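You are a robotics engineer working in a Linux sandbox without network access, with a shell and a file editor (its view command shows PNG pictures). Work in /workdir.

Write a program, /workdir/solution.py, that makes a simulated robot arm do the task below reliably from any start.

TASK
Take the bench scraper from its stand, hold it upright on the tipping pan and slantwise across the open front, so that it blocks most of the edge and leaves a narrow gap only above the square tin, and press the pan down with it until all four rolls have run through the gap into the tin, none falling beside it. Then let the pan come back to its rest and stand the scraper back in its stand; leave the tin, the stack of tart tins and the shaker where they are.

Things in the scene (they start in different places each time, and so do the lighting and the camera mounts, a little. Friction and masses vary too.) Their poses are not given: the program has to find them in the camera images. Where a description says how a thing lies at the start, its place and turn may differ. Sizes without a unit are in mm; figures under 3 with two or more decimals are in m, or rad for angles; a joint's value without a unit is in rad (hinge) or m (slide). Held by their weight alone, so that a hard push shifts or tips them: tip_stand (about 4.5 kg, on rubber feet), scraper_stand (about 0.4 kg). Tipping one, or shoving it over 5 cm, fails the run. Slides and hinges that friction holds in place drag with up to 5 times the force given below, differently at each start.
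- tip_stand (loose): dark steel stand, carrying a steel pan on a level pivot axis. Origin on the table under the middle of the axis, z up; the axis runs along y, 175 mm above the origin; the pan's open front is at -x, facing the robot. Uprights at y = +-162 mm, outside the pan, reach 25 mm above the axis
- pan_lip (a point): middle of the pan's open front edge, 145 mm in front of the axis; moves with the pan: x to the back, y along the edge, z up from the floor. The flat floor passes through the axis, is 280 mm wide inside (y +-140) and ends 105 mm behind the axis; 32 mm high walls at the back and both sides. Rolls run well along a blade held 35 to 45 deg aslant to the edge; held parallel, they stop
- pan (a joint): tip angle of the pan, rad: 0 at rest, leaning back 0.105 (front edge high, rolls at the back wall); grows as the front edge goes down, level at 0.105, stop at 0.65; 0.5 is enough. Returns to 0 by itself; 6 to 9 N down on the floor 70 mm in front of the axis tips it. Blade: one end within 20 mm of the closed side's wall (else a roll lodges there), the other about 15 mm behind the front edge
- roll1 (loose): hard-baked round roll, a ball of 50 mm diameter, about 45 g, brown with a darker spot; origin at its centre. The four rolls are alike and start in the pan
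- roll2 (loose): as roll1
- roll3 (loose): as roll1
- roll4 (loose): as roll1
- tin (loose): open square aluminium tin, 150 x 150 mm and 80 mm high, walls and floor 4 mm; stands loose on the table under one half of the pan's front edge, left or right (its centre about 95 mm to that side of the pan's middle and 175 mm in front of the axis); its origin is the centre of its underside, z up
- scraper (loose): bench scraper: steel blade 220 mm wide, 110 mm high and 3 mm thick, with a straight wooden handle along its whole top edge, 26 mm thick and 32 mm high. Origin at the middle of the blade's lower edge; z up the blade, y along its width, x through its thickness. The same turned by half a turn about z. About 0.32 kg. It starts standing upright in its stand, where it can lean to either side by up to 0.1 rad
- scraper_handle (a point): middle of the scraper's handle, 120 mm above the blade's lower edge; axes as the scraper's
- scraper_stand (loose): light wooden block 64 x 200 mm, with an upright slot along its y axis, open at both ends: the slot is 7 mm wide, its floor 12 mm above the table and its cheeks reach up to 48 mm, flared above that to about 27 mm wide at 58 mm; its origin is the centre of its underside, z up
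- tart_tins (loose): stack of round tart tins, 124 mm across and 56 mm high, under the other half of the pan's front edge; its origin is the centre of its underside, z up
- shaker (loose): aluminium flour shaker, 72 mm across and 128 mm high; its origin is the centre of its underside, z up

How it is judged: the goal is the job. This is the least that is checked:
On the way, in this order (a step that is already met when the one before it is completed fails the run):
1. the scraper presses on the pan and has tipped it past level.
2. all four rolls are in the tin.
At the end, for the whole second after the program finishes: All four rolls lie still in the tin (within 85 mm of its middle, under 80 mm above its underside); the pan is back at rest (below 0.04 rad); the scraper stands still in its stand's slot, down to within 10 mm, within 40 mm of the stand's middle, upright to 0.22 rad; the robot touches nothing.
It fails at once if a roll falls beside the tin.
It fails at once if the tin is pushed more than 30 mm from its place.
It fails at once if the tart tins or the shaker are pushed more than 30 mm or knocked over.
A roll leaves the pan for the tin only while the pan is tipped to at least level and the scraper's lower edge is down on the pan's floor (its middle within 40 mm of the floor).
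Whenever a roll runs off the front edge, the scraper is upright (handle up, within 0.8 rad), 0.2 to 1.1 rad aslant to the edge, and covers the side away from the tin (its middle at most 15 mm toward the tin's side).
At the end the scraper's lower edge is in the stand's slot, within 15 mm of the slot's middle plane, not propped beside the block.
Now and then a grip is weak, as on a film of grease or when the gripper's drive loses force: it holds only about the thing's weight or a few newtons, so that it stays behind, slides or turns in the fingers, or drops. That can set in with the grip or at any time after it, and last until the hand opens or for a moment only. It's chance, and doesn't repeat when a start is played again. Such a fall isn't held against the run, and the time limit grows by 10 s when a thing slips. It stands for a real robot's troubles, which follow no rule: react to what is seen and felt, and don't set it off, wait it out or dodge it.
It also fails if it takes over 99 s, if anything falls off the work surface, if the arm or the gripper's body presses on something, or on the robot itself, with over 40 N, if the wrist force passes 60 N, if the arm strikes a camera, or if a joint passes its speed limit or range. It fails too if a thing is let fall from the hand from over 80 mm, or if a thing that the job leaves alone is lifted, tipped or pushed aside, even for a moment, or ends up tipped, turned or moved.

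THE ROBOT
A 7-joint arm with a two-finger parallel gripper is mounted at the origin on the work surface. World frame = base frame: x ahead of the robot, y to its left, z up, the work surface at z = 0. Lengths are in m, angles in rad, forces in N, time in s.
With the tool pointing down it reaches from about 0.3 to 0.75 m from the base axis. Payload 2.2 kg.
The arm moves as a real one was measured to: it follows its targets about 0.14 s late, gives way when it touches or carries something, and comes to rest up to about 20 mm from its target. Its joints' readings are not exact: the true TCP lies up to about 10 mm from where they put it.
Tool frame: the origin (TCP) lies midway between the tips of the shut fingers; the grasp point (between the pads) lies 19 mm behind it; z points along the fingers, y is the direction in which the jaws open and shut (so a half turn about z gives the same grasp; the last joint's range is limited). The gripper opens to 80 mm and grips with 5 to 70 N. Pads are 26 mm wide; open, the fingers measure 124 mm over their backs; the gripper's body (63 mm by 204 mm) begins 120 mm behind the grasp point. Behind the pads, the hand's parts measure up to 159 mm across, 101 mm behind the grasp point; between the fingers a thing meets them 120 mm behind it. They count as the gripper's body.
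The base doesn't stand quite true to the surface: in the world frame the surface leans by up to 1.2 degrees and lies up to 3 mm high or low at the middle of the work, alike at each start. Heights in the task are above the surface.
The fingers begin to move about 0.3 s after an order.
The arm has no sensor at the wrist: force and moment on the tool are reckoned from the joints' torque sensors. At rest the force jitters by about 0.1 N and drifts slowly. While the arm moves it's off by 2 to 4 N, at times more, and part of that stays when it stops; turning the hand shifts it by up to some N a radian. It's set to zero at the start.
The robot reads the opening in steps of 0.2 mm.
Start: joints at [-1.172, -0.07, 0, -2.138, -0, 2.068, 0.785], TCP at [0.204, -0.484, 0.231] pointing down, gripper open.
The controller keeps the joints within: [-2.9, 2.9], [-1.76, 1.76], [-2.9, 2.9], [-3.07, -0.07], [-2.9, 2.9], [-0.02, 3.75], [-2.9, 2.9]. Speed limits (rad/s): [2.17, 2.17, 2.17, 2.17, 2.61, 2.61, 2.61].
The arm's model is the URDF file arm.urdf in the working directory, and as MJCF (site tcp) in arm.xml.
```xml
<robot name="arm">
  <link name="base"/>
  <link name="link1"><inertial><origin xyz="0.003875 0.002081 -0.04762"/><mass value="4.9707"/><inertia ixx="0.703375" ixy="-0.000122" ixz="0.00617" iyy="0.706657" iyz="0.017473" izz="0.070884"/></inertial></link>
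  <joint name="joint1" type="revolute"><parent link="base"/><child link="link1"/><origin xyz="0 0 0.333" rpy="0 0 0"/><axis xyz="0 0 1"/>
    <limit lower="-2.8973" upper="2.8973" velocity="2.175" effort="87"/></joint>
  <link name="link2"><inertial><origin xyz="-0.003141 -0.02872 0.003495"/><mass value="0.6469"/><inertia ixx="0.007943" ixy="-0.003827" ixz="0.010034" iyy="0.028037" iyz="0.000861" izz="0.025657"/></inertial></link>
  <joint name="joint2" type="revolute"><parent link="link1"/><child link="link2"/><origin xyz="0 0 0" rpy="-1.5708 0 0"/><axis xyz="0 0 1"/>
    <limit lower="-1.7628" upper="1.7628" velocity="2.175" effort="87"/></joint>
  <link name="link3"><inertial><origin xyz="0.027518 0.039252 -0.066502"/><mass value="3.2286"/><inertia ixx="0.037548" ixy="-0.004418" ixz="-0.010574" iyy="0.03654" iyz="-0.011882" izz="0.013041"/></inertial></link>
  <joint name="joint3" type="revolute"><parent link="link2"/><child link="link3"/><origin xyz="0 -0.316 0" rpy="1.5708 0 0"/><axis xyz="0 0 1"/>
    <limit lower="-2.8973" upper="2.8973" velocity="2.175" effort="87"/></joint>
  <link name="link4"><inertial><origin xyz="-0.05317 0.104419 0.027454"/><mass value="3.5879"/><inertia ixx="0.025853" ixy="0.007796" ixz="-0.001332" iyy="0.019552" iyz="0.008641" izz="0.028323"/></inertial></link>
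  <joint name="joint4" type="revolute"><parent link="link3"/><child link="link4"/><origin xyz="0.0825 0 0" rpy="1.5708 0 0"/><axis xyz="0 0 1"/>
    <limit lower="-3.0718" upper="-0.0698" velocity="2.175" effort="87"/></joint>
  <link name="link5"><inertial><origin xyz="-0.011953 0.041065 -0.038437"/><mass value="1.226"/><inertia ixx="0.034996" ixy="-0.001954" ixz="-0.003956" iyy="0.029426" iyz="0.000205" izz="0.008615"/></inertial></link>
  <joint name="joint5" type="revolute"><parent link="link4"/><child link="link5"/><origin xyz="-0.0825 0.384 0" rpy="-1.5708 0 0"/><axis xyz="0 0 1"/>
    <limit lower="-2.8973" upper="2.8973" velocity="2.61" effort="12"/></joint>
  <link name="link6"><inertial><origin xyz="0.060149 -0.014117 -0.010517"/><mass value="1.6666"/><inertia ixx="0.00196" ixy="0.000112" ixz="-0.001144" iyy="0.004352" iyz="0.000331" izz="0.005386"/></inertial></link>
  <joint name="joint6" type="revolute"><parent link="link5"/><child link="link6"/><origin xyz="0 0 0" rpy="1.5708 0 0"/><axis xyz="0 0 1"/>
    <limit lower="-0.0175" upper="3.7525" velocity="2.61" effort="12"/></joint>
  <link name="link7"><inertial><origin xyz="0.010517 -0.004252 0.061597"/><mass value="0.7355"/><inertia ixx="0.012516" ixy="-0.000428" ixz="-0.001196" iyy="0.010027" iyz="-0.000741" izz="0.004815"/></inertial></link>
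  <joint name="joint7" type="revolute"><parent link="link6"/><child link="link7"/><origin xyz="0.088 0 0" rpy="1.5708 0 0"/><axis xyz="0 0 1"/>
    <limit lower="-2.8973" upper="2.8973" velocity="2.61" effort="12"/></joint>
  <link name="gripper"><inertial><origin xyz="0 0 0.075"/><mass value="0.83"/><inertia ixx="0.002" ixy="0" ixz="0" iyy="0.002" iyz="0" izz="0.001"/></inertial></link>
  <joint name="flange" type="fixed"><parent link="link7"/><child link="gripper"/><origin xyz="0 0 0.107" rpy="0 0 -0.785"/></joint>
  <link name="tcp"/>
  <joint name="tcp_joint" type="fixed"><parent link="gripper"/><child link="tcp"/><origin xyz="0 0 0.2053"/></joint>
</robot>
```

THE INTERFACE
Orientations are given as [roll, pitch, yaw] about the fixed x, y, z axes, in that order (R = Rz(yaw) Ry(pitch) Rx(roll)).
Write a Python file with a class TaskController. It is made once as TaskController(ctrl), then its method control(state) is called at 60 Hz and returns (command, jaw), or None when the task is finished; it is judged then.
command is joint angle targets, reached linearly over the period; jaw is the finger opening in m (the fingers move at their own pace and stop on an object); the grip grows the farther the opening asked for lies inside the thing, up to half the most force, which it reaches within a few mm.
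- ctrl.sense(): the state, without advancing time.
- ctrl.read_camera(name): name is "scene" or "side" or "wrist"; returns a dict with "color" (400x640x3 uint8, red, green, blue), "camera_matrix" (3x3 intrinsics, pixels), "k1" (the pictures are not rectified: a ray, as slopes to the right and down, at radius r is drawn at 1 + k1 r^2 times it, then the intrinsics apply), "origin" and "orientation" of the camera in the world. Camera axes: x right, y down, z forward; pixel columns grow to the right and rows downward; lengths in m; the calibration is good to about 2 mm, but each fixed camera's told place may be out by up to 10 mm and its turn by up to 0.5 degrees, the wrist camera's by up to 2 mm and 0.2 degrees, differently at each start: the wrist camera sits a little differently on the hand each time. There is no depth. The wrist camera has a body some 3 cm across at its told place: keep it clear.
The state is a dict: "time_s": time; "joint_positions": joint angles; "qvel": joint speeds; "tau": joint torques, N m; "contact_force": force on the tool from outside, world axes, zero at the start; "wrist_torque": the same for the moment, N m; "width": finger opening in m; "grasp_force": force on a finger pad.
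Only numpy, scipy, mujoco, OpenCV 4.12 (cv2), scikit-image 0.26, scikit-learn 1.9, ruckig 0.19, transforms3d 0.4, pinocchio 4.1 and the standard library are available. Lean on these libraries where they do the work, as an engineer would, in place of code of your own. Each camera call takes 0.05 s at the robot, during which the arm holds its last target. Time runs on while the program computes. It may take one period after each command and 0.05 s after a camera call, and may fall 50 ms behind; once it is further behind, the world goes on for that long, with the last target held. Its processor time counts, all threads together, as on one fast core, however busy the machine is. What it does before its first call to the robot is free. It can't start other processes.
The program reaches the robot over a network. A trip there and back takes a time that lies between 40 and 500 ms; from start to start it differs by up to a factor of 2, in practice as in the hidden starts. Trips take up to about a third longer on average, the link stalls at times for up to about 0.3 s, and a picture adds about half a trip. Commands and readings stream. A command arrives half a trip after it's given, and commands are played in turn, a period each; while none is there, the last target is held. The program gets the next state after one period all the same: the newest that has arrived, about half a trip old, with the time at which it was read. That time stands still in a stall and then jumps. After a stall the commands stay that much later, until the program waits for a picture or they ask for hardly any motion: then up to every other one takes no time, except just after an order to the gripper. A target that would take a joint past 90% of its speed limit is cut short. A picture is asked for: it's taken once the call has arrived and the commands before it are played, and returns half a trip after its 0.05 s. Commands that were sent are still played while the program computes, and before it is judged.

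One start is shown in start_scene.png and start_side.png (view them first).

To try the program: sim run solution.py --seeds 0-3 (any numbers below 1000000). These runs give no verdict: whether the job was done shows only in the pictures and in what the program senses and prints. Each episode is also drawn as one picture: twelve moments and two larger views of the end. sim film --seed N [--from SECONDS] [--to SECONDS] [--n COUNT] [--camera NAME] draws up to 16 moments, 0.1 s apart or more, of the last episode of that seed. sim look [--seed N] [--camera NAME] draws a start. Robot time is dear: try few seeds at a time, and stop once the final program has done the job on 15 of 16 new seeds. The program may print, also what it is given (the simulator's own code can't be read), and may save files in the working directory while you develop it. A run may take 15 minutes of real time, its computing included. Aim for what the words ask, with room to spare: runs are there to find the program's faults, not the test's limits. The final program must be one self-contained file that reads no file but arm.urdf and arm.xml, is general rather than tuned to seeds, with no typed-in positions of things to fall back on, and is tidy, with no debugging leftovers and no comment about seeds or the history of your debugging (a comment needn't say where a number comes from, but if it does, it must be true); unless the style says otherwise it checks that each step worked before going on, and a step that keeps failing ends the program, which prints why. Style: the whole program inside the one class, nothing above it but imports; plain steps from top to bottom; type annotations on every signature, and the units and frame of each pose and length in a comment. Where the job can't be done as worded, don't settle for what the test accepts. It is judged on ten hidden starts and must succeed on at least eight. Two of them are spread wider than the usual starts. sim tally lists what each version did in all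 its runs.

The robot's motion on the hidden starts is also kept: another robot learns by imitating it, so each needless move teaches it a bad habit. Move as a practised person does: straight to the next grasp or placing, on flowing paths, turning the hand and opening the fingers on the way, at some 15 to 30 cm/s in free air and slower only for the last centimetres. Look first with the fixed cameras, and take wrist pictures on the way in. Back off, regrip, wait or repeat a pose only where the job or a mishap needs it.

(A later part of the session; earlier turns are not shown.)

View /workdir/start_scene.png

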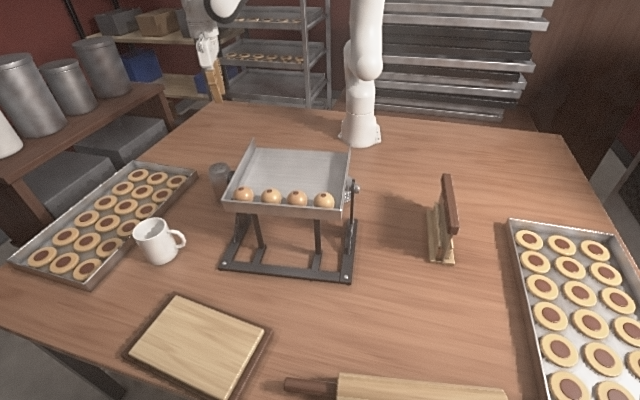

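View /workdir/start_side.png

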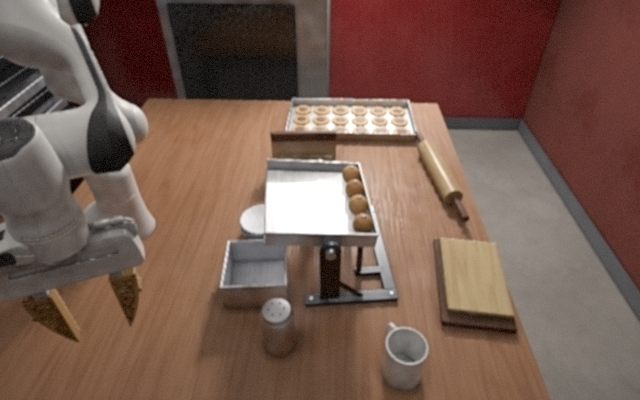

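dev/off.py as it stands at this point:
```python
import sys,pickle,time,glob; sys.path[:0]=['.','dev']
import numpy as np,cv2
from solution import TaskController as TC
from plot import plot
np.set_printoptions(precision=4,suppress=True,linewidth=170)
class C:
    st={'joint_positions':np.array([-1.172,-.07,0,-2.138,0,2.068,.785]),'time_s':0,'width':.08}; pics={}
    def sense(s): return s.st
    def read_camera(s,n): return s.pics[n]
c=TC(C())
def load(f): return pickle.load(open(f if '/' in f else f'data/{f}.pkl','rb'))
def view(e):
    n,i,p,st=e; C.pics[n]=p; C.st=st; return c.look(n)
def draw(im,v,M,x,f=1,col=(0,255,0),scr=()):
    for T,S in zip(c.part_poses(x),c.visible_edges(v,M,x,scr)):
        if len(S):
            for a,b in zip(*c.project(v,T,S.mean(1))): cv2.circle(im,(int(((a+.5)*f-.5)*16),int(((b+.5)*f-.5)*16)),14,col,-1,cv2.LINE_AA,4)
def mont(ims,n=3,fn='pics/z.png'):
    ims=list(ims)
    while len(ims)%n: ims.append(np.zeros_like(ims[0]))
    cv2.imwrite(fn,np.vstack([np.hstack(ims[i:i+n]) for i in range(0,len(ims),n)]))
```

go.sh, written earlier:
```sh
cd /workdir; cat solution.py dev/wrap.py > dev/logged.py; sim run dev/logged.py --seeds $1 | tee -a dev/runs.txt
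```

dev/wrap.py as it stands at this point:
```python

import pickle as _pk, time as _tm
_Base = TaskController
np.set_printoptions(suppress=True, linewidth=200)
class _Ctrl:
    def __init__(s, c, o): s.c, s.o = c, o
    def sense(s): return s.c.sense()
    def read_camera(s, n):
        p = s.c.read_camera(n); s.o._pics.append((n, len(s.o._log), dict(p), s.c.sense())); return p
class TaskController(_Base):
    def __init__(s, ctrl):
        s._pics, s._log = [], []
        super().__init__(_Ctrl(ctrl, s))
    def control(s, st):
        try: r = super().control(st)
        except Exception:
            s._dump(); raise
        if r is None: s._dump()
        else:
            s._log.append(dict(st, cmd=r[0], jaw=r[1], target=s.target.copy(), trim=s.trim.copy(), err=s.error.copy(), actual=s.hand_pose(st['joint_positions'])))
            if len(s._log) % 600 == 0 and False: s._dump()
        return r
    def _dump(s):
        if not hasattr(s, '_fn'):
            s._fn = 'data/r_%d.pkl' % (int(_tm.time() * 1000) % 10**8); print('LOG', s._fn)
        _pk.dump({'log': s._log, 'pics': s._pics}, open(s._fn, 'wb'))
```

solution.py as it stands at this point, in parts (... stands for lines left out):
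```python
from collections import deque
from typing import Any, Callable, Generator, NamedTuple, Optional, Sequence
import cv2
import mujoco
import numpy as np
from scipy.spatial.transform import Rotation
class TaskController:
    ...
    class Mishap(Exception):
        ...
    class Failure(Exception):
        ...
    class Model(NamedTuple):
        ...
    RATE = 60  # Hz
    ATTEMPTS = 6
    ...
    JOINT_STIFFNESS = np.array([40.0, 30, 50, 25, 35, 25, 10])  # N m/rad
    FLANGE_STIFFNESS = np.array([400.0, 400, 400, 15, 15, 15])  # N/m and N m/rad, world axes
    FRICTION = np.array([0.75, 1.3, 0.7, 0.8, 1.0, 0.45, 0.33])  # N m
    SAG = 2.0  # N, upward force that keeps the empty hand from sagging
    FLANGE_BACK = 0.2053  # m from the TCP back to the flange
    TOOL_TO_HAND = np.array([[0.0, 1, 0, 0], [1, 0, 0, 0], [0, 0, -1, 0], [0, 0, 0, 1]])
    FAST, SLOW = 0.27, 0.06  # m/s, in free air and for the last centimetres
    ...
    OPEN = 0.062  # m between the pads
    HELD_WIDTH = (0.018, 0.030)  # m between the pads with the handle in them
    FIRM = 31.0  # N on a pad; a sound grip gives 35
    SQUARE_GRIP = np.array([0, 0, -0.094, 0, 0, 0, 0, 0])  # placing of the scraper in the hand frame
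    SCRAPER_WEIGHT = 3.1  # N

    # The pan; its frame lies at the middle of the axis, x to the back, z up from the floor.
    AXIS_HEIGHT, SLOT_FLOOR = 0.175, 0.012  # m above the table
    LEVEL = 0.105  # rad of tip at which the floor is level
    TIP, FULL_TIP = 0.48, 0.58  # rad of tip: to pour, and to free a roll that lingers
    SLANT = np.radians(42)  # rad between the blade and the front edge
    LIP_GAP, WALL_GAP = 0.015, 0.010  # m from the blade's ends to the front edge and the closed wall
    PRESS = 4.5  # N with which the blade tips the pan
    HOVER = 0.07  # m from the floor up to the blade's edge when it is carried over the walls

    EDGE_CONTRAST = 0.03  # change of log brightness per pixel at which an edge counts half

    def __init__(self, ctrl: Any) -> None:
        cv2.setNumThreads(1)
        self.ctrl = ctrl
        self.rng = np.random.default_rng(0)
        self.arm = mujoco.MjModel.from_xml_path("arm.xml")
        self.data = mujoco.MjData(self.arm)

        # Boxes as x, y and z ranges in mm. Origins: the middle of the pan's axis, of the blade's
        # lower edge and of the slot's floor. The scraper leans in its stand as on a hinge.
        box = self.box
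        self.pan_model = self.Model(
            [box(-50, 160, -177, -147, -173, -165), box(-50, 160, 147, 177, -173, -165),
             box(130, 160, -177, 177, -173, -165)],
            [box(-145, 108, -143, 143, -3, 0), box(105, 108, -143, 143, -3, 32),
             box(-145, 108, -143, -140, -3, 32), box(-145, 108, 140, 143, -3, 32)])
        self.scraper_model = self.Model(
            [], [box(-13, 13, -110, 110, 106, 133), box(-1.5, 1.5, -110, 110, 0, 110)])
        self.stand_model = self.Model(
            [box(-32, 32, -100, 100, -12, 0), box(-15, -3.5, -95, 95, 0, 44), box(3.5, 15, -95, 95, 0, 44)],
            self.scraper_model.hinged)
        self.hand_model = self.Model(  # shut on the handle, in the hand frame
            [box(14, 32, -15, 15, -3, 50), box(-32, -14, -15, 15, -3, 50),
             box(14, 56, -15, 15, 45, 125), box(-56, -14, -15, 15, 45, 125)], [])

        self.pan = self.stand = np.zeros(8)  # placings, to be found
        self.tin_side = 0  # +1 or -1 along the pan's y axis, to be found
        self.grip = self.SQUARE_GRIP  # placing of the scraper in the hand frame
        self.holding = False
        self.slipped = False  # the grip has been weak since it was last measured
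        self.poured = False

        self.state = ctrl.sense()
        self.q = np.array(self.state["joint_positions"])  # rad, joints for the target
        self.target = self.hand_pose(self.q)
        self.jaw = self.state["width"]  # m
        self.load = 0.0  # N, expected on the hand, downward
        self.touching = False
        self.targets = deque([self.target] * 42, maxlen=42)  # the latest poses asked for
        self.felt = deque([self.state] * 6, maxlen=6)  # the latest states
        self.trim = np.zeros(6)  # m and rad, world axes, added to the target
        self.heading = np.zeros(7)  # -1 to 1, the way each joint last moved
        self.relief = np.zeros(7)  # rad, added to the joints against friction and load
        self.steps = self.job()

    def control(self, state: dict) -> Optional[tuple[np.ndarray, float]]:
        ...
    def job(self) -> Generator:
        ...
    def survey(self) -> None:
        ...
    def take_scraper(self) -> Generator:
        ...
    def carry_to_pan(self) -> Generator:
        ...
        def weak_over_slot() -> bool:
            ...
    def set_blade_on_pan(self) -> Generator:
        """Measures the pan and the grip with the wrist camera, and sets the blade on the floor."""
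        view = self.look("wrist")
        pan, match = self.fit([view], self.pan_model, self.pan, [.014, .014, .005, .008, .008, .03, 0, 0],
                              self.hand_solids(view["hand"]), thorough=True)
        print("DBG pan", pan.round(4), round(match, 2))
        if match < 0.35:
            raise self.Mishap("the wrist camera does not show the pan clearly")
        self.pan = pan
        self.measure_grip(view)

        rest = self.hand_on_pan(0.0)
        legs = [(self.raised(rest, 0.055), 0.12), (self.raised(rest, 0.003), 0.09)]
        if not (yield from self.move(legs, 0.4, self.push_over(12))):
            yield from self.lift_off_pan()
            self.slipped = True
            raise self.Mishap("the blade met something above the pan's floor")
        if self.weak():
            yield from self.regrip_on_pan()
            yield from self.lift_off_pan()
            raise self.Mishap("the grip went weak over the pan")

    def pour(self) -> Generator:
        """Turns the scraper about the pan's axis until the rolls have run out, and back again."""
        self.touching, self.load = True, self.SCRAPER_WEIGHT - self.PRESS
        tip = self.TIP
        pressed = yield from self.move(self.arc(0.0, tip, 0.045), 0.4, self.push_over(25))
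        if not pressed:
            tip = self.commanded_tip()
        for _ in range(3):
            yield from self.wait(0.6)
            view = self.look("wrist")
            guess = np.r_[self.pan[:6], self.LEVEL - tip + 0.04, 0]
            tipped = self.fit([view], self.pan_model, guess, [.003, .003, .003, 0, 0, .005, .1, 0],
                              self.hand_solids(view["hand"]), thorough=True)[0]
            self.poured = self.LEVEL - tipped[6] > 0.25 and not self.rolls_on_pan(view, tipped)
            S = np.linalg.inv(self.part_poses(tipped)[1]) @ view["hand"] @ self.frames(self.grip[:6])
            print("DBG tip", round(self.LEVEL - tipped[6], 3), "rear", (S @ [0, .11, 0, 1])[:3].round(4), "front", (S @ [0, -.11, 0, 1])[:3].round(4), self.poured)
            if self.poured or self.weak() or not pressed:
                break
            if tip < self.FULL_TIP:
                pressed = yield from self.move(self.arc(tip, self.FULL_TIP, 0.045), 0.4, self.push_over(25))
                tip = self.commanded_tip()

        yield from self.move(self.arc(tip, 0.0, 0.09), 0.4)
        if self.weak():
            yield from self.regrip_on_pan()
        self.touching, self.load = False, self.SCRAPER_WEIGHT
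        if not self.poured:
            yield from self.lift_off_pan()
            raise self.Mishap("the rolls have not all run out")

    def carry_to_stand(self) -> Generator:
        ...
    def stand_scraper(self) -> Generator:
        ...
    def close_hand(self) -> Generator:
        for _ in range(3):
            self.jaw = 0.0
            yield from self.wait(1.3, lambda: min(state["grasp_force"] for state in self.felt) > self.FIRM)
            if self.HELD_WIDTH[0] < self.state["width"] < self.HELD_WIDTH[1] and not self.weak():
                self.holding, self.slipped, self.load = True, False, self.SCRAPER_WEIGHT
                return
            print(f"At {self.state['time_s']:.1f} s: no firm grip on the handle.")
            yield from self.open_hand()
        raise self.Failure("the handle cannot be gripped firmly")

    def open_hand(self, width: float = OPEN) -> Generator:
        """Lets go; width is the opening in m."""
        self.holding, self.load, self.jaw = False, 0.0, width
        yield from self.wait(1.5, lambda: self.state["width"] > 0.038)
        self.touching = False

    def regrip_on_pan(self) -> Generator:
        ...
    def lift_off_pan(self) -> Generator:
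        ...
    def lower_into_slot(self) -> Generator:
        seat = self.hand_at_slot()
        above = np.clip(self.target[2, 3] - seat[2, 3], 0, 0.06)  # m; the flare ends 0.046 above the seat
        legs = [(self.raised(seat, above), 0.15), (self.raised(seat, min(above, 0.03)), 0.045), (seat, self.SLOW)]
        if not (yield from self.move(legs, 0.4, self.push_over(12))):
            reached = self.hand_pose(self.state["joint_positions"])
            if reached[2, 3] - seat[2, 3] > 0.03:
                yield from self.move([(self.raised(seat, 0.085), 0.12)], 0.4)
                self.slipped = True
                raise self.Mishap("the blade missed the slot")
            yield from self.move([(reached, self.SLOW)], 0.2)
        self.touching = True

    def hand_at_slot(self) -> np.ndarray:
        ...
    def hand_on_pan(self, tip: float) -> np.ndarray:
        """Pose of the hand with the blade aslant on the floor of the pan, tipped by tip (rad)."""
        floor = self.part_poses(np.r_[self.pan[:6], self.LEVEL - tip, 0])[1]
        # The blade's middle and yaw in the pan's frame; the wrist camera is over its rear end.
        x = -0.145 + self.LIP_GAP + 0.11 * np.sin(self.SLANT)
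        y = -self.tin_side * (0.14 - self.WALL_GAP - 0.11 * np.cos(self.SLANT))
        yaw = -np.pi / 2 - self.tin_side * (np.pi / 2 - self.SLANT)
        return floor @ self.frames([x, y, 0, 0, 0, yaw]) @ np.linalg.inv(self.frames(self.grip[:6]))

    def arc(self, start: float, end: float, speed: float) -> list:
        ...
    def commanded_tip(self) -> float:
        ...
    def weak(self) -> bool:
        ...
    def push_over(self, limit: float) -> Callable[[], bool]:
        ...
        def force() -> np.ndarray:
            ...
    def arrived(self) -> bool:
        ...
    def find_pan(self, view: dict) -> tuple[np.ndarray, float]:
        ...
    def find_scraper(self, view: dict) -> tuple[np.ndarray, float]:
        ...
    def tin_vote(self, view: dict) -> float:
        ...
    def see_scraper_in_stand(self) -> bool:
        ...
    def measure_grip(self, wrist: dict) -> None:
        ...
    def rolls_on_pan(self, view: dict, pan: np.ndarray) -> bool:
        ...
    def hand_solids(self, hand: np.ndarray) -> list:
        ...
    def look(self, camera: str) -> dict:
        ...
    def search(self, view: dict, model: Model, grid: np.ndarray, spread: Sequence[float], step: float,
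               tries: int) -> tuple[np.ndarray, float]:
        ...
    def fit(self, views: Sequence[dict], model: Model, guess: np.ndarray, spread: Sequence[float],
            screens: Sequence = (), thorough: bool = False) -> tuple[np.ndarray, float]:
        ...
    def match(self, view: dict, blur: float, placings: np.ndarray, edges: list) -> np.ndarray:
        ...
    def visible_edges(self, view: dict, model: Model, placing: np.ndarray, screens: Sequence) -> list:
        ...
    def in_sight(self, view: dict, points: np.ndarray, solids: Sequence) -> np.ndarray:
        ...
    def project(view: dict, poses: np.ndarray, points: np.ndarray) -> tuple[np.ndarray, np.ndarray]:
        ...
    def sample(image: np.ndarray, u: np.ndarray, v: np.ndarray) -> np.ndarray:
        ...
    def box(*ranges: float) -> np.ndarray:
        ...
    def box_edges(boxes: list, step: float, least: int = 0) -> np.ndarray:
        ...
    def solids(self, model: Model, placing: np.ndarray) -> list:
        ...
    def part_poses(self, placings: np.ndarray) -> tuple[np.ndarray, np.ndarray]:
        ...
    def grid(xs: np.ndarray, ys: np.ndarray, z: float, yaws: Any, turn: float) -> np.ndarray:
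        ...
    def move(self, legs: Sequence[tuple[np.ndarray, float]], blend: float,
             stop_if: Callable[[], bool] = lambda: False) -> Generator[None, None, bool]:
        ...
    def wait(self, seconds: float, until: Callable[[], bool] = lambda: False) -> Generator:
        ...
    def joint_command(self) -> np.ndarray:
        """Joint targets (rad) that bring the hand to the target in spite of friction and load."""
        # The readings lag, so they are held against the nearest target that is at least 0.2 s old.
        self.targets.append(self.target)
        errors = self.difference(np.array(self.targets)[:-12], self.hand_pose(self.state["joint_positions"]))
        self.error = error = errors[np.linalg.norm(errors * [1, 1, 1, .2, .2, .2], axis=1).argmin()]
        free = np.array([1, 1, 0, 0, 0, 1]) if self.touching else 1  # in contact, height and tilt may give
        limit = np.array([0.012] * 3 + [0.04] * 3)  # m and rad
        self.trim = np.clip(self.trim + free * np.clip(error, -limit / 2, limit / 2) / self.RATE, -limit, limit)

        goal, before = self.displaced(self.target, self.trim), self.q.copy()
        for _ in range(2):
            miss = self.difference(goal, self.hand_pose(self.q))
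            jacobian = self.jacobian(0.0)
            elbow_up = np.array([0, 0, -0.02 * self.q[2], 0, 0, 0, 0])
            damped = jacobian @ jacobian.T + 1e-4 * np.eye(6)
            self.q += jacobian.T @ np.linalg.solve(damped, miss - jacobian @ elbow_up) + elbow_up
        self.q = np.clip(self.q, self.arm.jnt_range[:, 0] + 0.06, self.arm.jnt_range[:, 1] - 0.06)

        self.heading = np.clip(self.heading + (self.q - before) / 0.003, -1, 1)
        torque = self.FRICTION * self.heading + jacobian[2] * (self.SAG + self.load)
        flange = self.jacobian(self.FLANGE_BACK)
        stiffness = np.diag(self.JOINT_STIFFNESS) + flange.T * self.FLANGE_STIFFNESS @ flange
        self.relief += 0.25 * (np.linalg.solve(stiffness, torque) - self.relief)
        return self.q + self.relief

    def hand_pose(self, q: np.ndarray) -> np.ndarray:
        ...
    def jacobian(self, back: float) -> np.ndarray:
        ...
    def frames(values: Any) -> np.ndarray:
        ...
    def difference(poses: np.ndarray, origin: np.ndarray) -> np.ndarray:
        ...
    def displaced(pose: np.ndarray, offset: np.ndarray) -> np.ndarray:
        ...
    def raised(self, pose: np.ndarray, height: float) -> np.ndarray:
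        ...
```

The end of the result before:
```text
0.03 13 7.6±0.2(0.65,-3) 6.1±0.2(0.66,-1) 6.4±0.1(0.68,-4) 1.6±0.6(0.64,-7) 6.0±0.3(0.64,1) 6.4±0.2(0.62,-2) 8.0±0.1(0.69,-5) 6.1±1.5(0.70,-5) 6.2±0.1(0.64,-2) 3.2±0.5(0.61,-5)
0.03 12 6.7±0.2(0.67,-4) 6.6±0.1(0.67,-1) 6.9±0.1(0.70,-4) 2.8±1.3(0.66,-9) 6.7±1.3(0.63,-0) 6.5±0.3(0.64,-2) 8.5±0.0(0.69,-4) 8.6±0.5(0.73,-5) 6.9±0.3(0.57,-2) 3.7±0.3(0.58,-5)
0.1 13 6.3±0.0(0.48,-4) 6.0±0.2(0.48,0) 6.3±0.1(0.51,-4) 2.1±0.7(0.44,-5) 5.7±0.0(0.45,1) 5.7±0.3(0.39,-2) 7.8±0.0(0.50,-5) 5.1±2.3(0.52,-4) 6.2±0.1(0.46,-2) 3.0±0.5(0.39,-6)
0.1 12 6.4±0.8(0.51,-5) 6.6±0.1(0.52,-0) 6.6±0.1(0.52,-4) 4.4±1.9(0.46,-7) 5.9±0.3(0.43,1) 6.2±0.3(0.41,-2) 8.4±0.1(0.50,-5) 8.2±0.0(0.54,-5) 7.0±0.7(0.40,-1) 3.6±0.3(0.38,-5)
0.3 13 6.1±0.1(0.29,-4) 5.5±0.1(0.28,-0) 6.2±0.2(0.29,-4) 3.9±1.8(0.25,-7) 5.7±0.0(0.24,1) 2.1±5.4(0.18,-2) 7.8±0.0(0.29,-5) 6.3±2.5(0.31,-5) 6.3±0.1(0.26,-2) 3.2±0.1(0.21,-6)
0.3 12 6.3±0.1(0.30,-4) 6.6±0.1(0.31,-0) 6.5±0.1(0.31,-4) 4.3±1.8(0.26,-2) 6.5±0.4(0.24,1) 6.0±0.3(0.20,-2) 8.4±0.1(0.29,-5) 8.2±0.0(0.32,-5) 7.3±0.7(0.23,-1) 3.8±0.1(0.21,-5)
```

```bash
cd /workdir; python - <<'E'
s=open('solution.py').read()
def R(a,b):
    global s
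    assert s.count(a)>=1,a
    s=s.replace(a,b)
R("box(-13, 13, -110, 110, 106, 133)","box(-12, 12, -110, 110, 106, 133)")
R("PRESS = 4.5  # N with which the blade tips the pan","PRESS = 9.0  # N with which the blade's middle tips the pan\n    SINK = 0.003  # m by which the blade is aimed below the floor, so that it bears on it")
R("""        self.load = 0.0  # N, expected on the hand, downward
        self.touching = False
""","""        self.press = 0.0  # N, to be exerted along the fingers
""")
R("self.touching, self.load = True, self.SCRAPER_WEIGHT - self.PRESS","self.press = self.PRESS")
R("""        if self.weak():
            yield from self.regrip_on_pan()
        self.touching, self.load = False, self.SCRAPER_WEIGHT
""","""        self.press = 0.0
        if self.weak():
            yield from self.regrip_on_pan()
""")
R("self.holding, self.slipped, self.load = True, False, self.SCRAPER_WEIGHT","self.holding, self.slipped = True, False")
R("self.holding, self.load, self.jaw = False, 0.0, width","self.holding, self.press, self.jaw = False, 0.0, width")
R("        self.touching = False\n","")
R("        self.touching = True\n","")
R("        free = np.array([1, 1, 0, 0, 0, 1]) if self.touching else 1  # in contact, height and tilt may give\n","")
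R("self.trim + free * np.clip","self.trim + np.clip")
R("""        torque = self.FRICTION * self.heading + jacobian[2] * (self.SAG + self.load)
""","""        force = [0, 0, self.SAG + self.holding * self.SCRAPER_WEIGHT] - self.press * self.target[:3, 2]
        torque = self.FRICTION * self.heading + force @ jacobian[:3]
""")
R("self.frames([x, y, 0, 0, 0, yaw])","self.frames([x, y, -self.SINK, 0, 0, yaw])")
R("(self.raised(rest, 0.003), 0.09)","(self.raised(rest, self.SINK), 0.09)")
R("SLANT = np.radians(42)","SLANT = np.radians(41)")
R("TIP, FULL_TIP = 0.48, 0.58","TIP, FULL_TIP = 0.45, 0.56")
open('solution.py','w').write(s)
s=open('dev/wrap.py').read()
R("return p\n","""
        if EXTRA and n=='wrist' and s.o.holding:
            for m in 'scene','side': s.o._extra.append((m, len(s.o._log), dict(s.c.read_camera(m)), s.c.sense(), s.o.pan.copy(), s.o.grip.copy()))
        return p
""")
R("s._pics, s._log = [], []","s._pics, s._log, s._extra = [], [], []")
R("'pics': s._pics}","'pics': s._pics, 'extra': s._extra, 'pan': s.pan, 'stand': s.stand, 'side': s.tin_side}")
open('dev/wrap.py','w').write("\nEXTRA = True"+s)
E
bash dev/go.sh 4-7
cat > dev/t7.py <<'E'
from off import *
from scipy.spatial.transform import Rotation as R
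ims=[]
for f in sys.argv[1:]:
    d=load(f); X=d['extra']; pan=d['pan']; print(f,d['side'])
    for k in range(0,len(X),2):
        vs=[]; tips=[]; H=None
        for e in X[k:k+2]:
            v=view(e[:4]); c.grip=e[5]
            r=max((c.fit([v],c.pan_model,np.r_[pan[:6],a,0],[.012,.012,.005,.004,.004,.02,.05,0],c.hand_solids(v['hand']),thorough=True) for a in(.1,-.1,-.25,-.35,-.45)),key=lambda f:f[1])[0]
            tie=c.frames(pan[:6])@np.linalg.inv(c.frames(r[:6])); tips.append(r[6]); vs.append(dict(v,pose=np.linalg.inv(v['hand'])@tie@v['pose']))
        H=v['hand']; P=np.r_[pan[:6],np.mean(tips),0]
        scr=c.solids(c.hand_model,np.zeros(8))+[(b,np.linalg.inv(H)@T) for b,T in c.solids(c.pan_model,P)]
        g,m=max((c.fit(vs,c.scraper_model,c.SQUARE_GRIP+[0,.12*t,0,t,0,0,0,0],[.002,.015,.015,.1,0,0,0,0],scr,thorough=True) for t in (0,0,-.1,.1,-.2,.2)),key=lambda f:f[1])
        S=np.linalg.inv(c.part_poses(P)[1])@H@c.frames(g[:6])
        print('  t %.1f'%e[3]['time_s'],'tip',(.105-np.array(tips)).round(2),'grip',g[:4],round(m,2),'rear',(S@[0,.11,0,1])[:3].round(3),'front',(S@[0,-.11,0,1])[:3].round(3))
        if k<4:
          for v in vs:
            im=cv2.resize(v['color'][:,:,::-1],None,fx=3,fy=3,interpolation=cv2.INTER_CUBIC); draw(im,v,c.scraper_model,g,3,scr=scr); u,w=[int(a[0]*3) for a in c.project(v,np.eye(4),np.array([[0,0,-.03]]))]; ims.append(cv2.getRectSubPix(im,(450,400),(u,w)))
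mont(ims,4)
E
python dev/t7.py $(grep LOG dev/runs.txt | tail -4 | awk '{print $2}')
```

View /workdir/pics/z.png

```text
seed 4: ran (30.38 s, 1.38 s of it while the program computed)
  peaks (forces smoothed over 0.04 s; joint_speed as a share of its limit): {'wrist_N': 5.39, 'joint_speed': 0.33}
  printed:
    DBG survey [ 0.606 -0.117  0.176  0.     0.    -0.457  0.105  0.   ] [ 0.441  0.329  0.013  0.     0.    -1.361 -0.01   0.   ] 0.49 0.48 -0.46
    DBG stand [ 0.4551  0.3266  0.0063  0.      0.     -1.3749  0.0194  0.0023] 0.67
    DBG pan [ 0.6094 -0.1159  0.1732  0.0005 -0.0158 -0.4479  0.105   0.    ] 0.67
    DBG slide -0.002 False
    DBG warm 255 [0.02 0.02 0.02 0.02 0.02 0.03 0.04 0.05]
    DBG tip 0.341 rear [0.0105 0.1317 0.0005] front [-0.1302 -0.0366 -0.0162] True
    DBG slide 0.0 False
    DBG rest -0.009
    DBG warm 437 [0.01 0.01 0.01 0.01 0.01 0.01 0.02 0.02]
    DBG stand [ 0.4568  0.3258  0.0049  0.      0.     -1.3661  0.1063 -0.002 ] 0.6
    Done: the pan is empty and the scraper is back in its stand.
    LOG data/r_18053947.pkl
seed 5: ran (35.33 s, 1.58 s of it while the program computed)
  peaks (forces smoothed over 0.04 s; joint_speed as a share of its limit): {'wrist_N': 5.71, 'joint_speed': 0.34}
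  printed:
    DBG survey [ 0.621  0.026  0.179  0.     0.    -0.036  0.105  0.   ] [ 0.524 -0.446  0.011  0.     0.    -1.568  0.068  0.   ] 0.53 0.42 -0.66
    DBG stand [ 0.5193 -0.4459  0.0031  0.      0.     -1.5935  0.0173  0.0021] 0.7
    At 9.5 s: the grip went weak over the stand.
    DBG stand [ 0.5181 -0.4473  0.0028  0.      0.     -1.5898  0.1001 -0.0001] 0.64
    DBG pan [ 0.6127  0.0267  0.1735  0.0096 -0.0191 -0.0563  0.105   0.    ] 0.7
    DBG slide 0.001 False
    DBG warm 245 [0.01 0.01 0.01 0.01 0.01 0.01 0.01 0.03]
    DBG tip 0.346 rear [0.0169 0.133  0.0015] front [-0.1258 -0.0335 -0.0156] True
    DBG slide 0.0 False
    DBG rest -0.001
    DBG warm 437 [0.01 0.01 0.01 0.01 0.01 0.01 0.01 0.01]
    DBG stand [ 0.5152 -0.4462  0.0028  0.      0.     -1.592   0.014   0.0003] 0.72
    Done: the pan is empty and the scraper is back in its stand.
    LOG data/r_18061353.pkl
seed 6: ran (30.5 s, 1.87 s of it while the program computed)
  peaks (forces smoothed over 0.04 s; joint_speed as a share of its limit): {'wrist_N': 6.74, 'joint_speed': 0.38}
  printed:
    DBG survey [ 0.651 -0.034  0.175  0.     0.    -0.041  0.105  0.   ] [ 0.617  0.286  0.016  0.     0.    -1.607  0.005  0.   ] 0.56 0.46 0.77
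    DBG stand [ 0.6199  0.2794  0.0082  0.      0.     -1.6336  0.0103 -0.0042] 0.66
    DBG pan [ 0.6416 -0.0427  0.1757  0.0024 -0.0039 -0.064   0.105   0.    ] 0.68
    DBG slide 0.002 False
    DBG warm 224 [0.01 0.01 0.01 0.01 0.02 0.02 0.02 0.03]
    DBG tip 0.397 rear [ 0.014  -0.1285 -0.0027] front [-0.1295  0.038  -0.0114] True
    DBG slide 0.0 True
    DBG grip [ 0.0006 -0.0062 -0.0888 -0.0308  0.      0.      0.      0.    ] 0.53
    DBG rest 0.009
    DBG warm 437 [0.01 0.01 0.01 0.01 0.01 0.01 0.01 0.01]
    DBG stand [ 0.6196  0.2798  0.0029  0.      0.     -1.6298  0.0074 -0.0035] 0.7
    Done: the pan is empty and the scraper is back in its stand.
    LOG data/r_18056758.pkl
seed 7: ran (26.55 s, 1.38 s of it while the program computed)
  peaks (forces smoothed over 0.04 s; joint_speed as a share of its limit): {'wrist_N': 6.2, 'joint_speed': 0.48}
  printed:
    DBG survey [ 0.593  0.006  0.177  0.     0.    -0.472  0.105  0.   ] [ 0.44  -0.395  0.01   0.     0.    -1.78  -0.045  0.   ] 0.53 0.48 0.46
    DBG stand [ 0.4485 -0.4001  0.0055  0.      0.     -1.8406  0.0145 -0.0034] 0.66
    DBG pan [ 0.5936 -0.0063  0.1758  0.0004  0.0069 -0.4708  0.105   0.    ] 0.67
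    DBG slide -0.004 False
    DBG warm 225 [0.01 0.01 0.01 0.01 0.02 0.02 0.02 0.02]
    DBG tip 0.357 rear [ 0.0151 -0.1297 -0.0013] front [-0.1296  0.0355 -0.0146] True
    DBG slide -0.002 False
    DBG rest 0.017
    DBG warm 437 [0.01 0.01 0.01 0.01 0.01 0.01 0.01 0.01]
    DBG stand [ 0.4493 -0.4012  0.0044  0.      0.     -1.8467  0.1019 -0.0085] 0.57
    Done: the pan is empty and the scraper is back in its stand.
    LOG data/r_18052420.pkl
seed 4 drawn, picture: /workdir/pics/film_25_4.png
seed 5 drawn, picture: /workdir/pics/film_25_5.png
seed 6 drawn, picture: /workdir/pics/film_25_6.png
seed 7 drawn, picture: /workdir/pics/film_25_7.png
4 run
data/r_18053947.pkl -1
  t 13.2 tip [ 0.03 -0.03] grip [-0.0051 -0.001  -0.088  -0.0094] 0.49 rear [0.004 0.134 0.074] front [-0.141 -0.032  0.078]
  t 18.5 tip [0.37 0.37] grip [-0.0021  0.0022 -0.0866 -0.0074] 0.39 rear [0.012 0.131 0.003] front [-0.132 -0.035 -0.006]
  t 24.4 tip [ 0.02 -0.04] grip [-0.0006 -0.0018 -0.0821 -0.0338] 0.52 rear [-0.233  0.397 -0.103] front [-0.41   0.266 -0.112]
data/r_18061353.pkl -1
  t 17.6 tip [ 0.01 -0.03] grip [-0.0051 -0.0024 -0.0853  0.0018] 0.43 rear [0.007 0.132 0.079] front [-0.135 -0.036  0.082]
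  t 23.0 tip [0.32 0.28] grip [-0.0042 -0.0117 -0.0809 -0.1089] 0.41 rear [0.004 0.124 0.001] front [-0.141 -0.041  0.001]
  t 29.4 tip [-0.   -0.03] grip [-0.0028 -0.016  -0.0868 -0.0631] 0.51 rear [ 0.038 -0.472 -0.08 ] front [-0.182 -0.48  -0.088]
data/r_18056758.pkl 1
  t 12.7 tip [-0.    0.03] grip [ 0.0056 -0.0001 -0.0891  0.0137] 0.46 rear [ 0.013 -0.122  0.072] front [-0.134  0.042  0.071]
  t 18.0 tip [0.45 0.39] grip [ 0.0006 -0.0093 -0.0819 -0.0487] 0.56 rear [ 0.007 -0.125  0.003] front [-0.137  0.041  0.008]
  t 23.7 tip [0.01 0.  ] grip [-0.0021 -0.011  -0.0888 -0.0431] 0.49 rear [ 0.065  0.321 -0.081] front [-0.154  0.32  -0.092]
data/r_18052420.pkl 1
  t 10.1 tip [ 0.01 -0.  ] grip [ 0.0034  0.0011 -0.0879  0.0298] 0.46 rear [-0.003 -0.125  0.075] front [-0.145  0.043  0.069]
  t 15.4 tip [0.37 0.35] grip [-0.0038 -0.0074 -0.085  -0.0588] 0.54 rear [ 0.011 -0.123  0.   ] front [-0.133  0.043  0.   ]
  t 20.9 tip [ 0.01 -0.02] grip [ 0.0057 -0.0167 -0.0917 -0.0569] 0.39 rear [ 0.149 -0.401 -0.077] front [-0.066 -0.447 -0.089]
```

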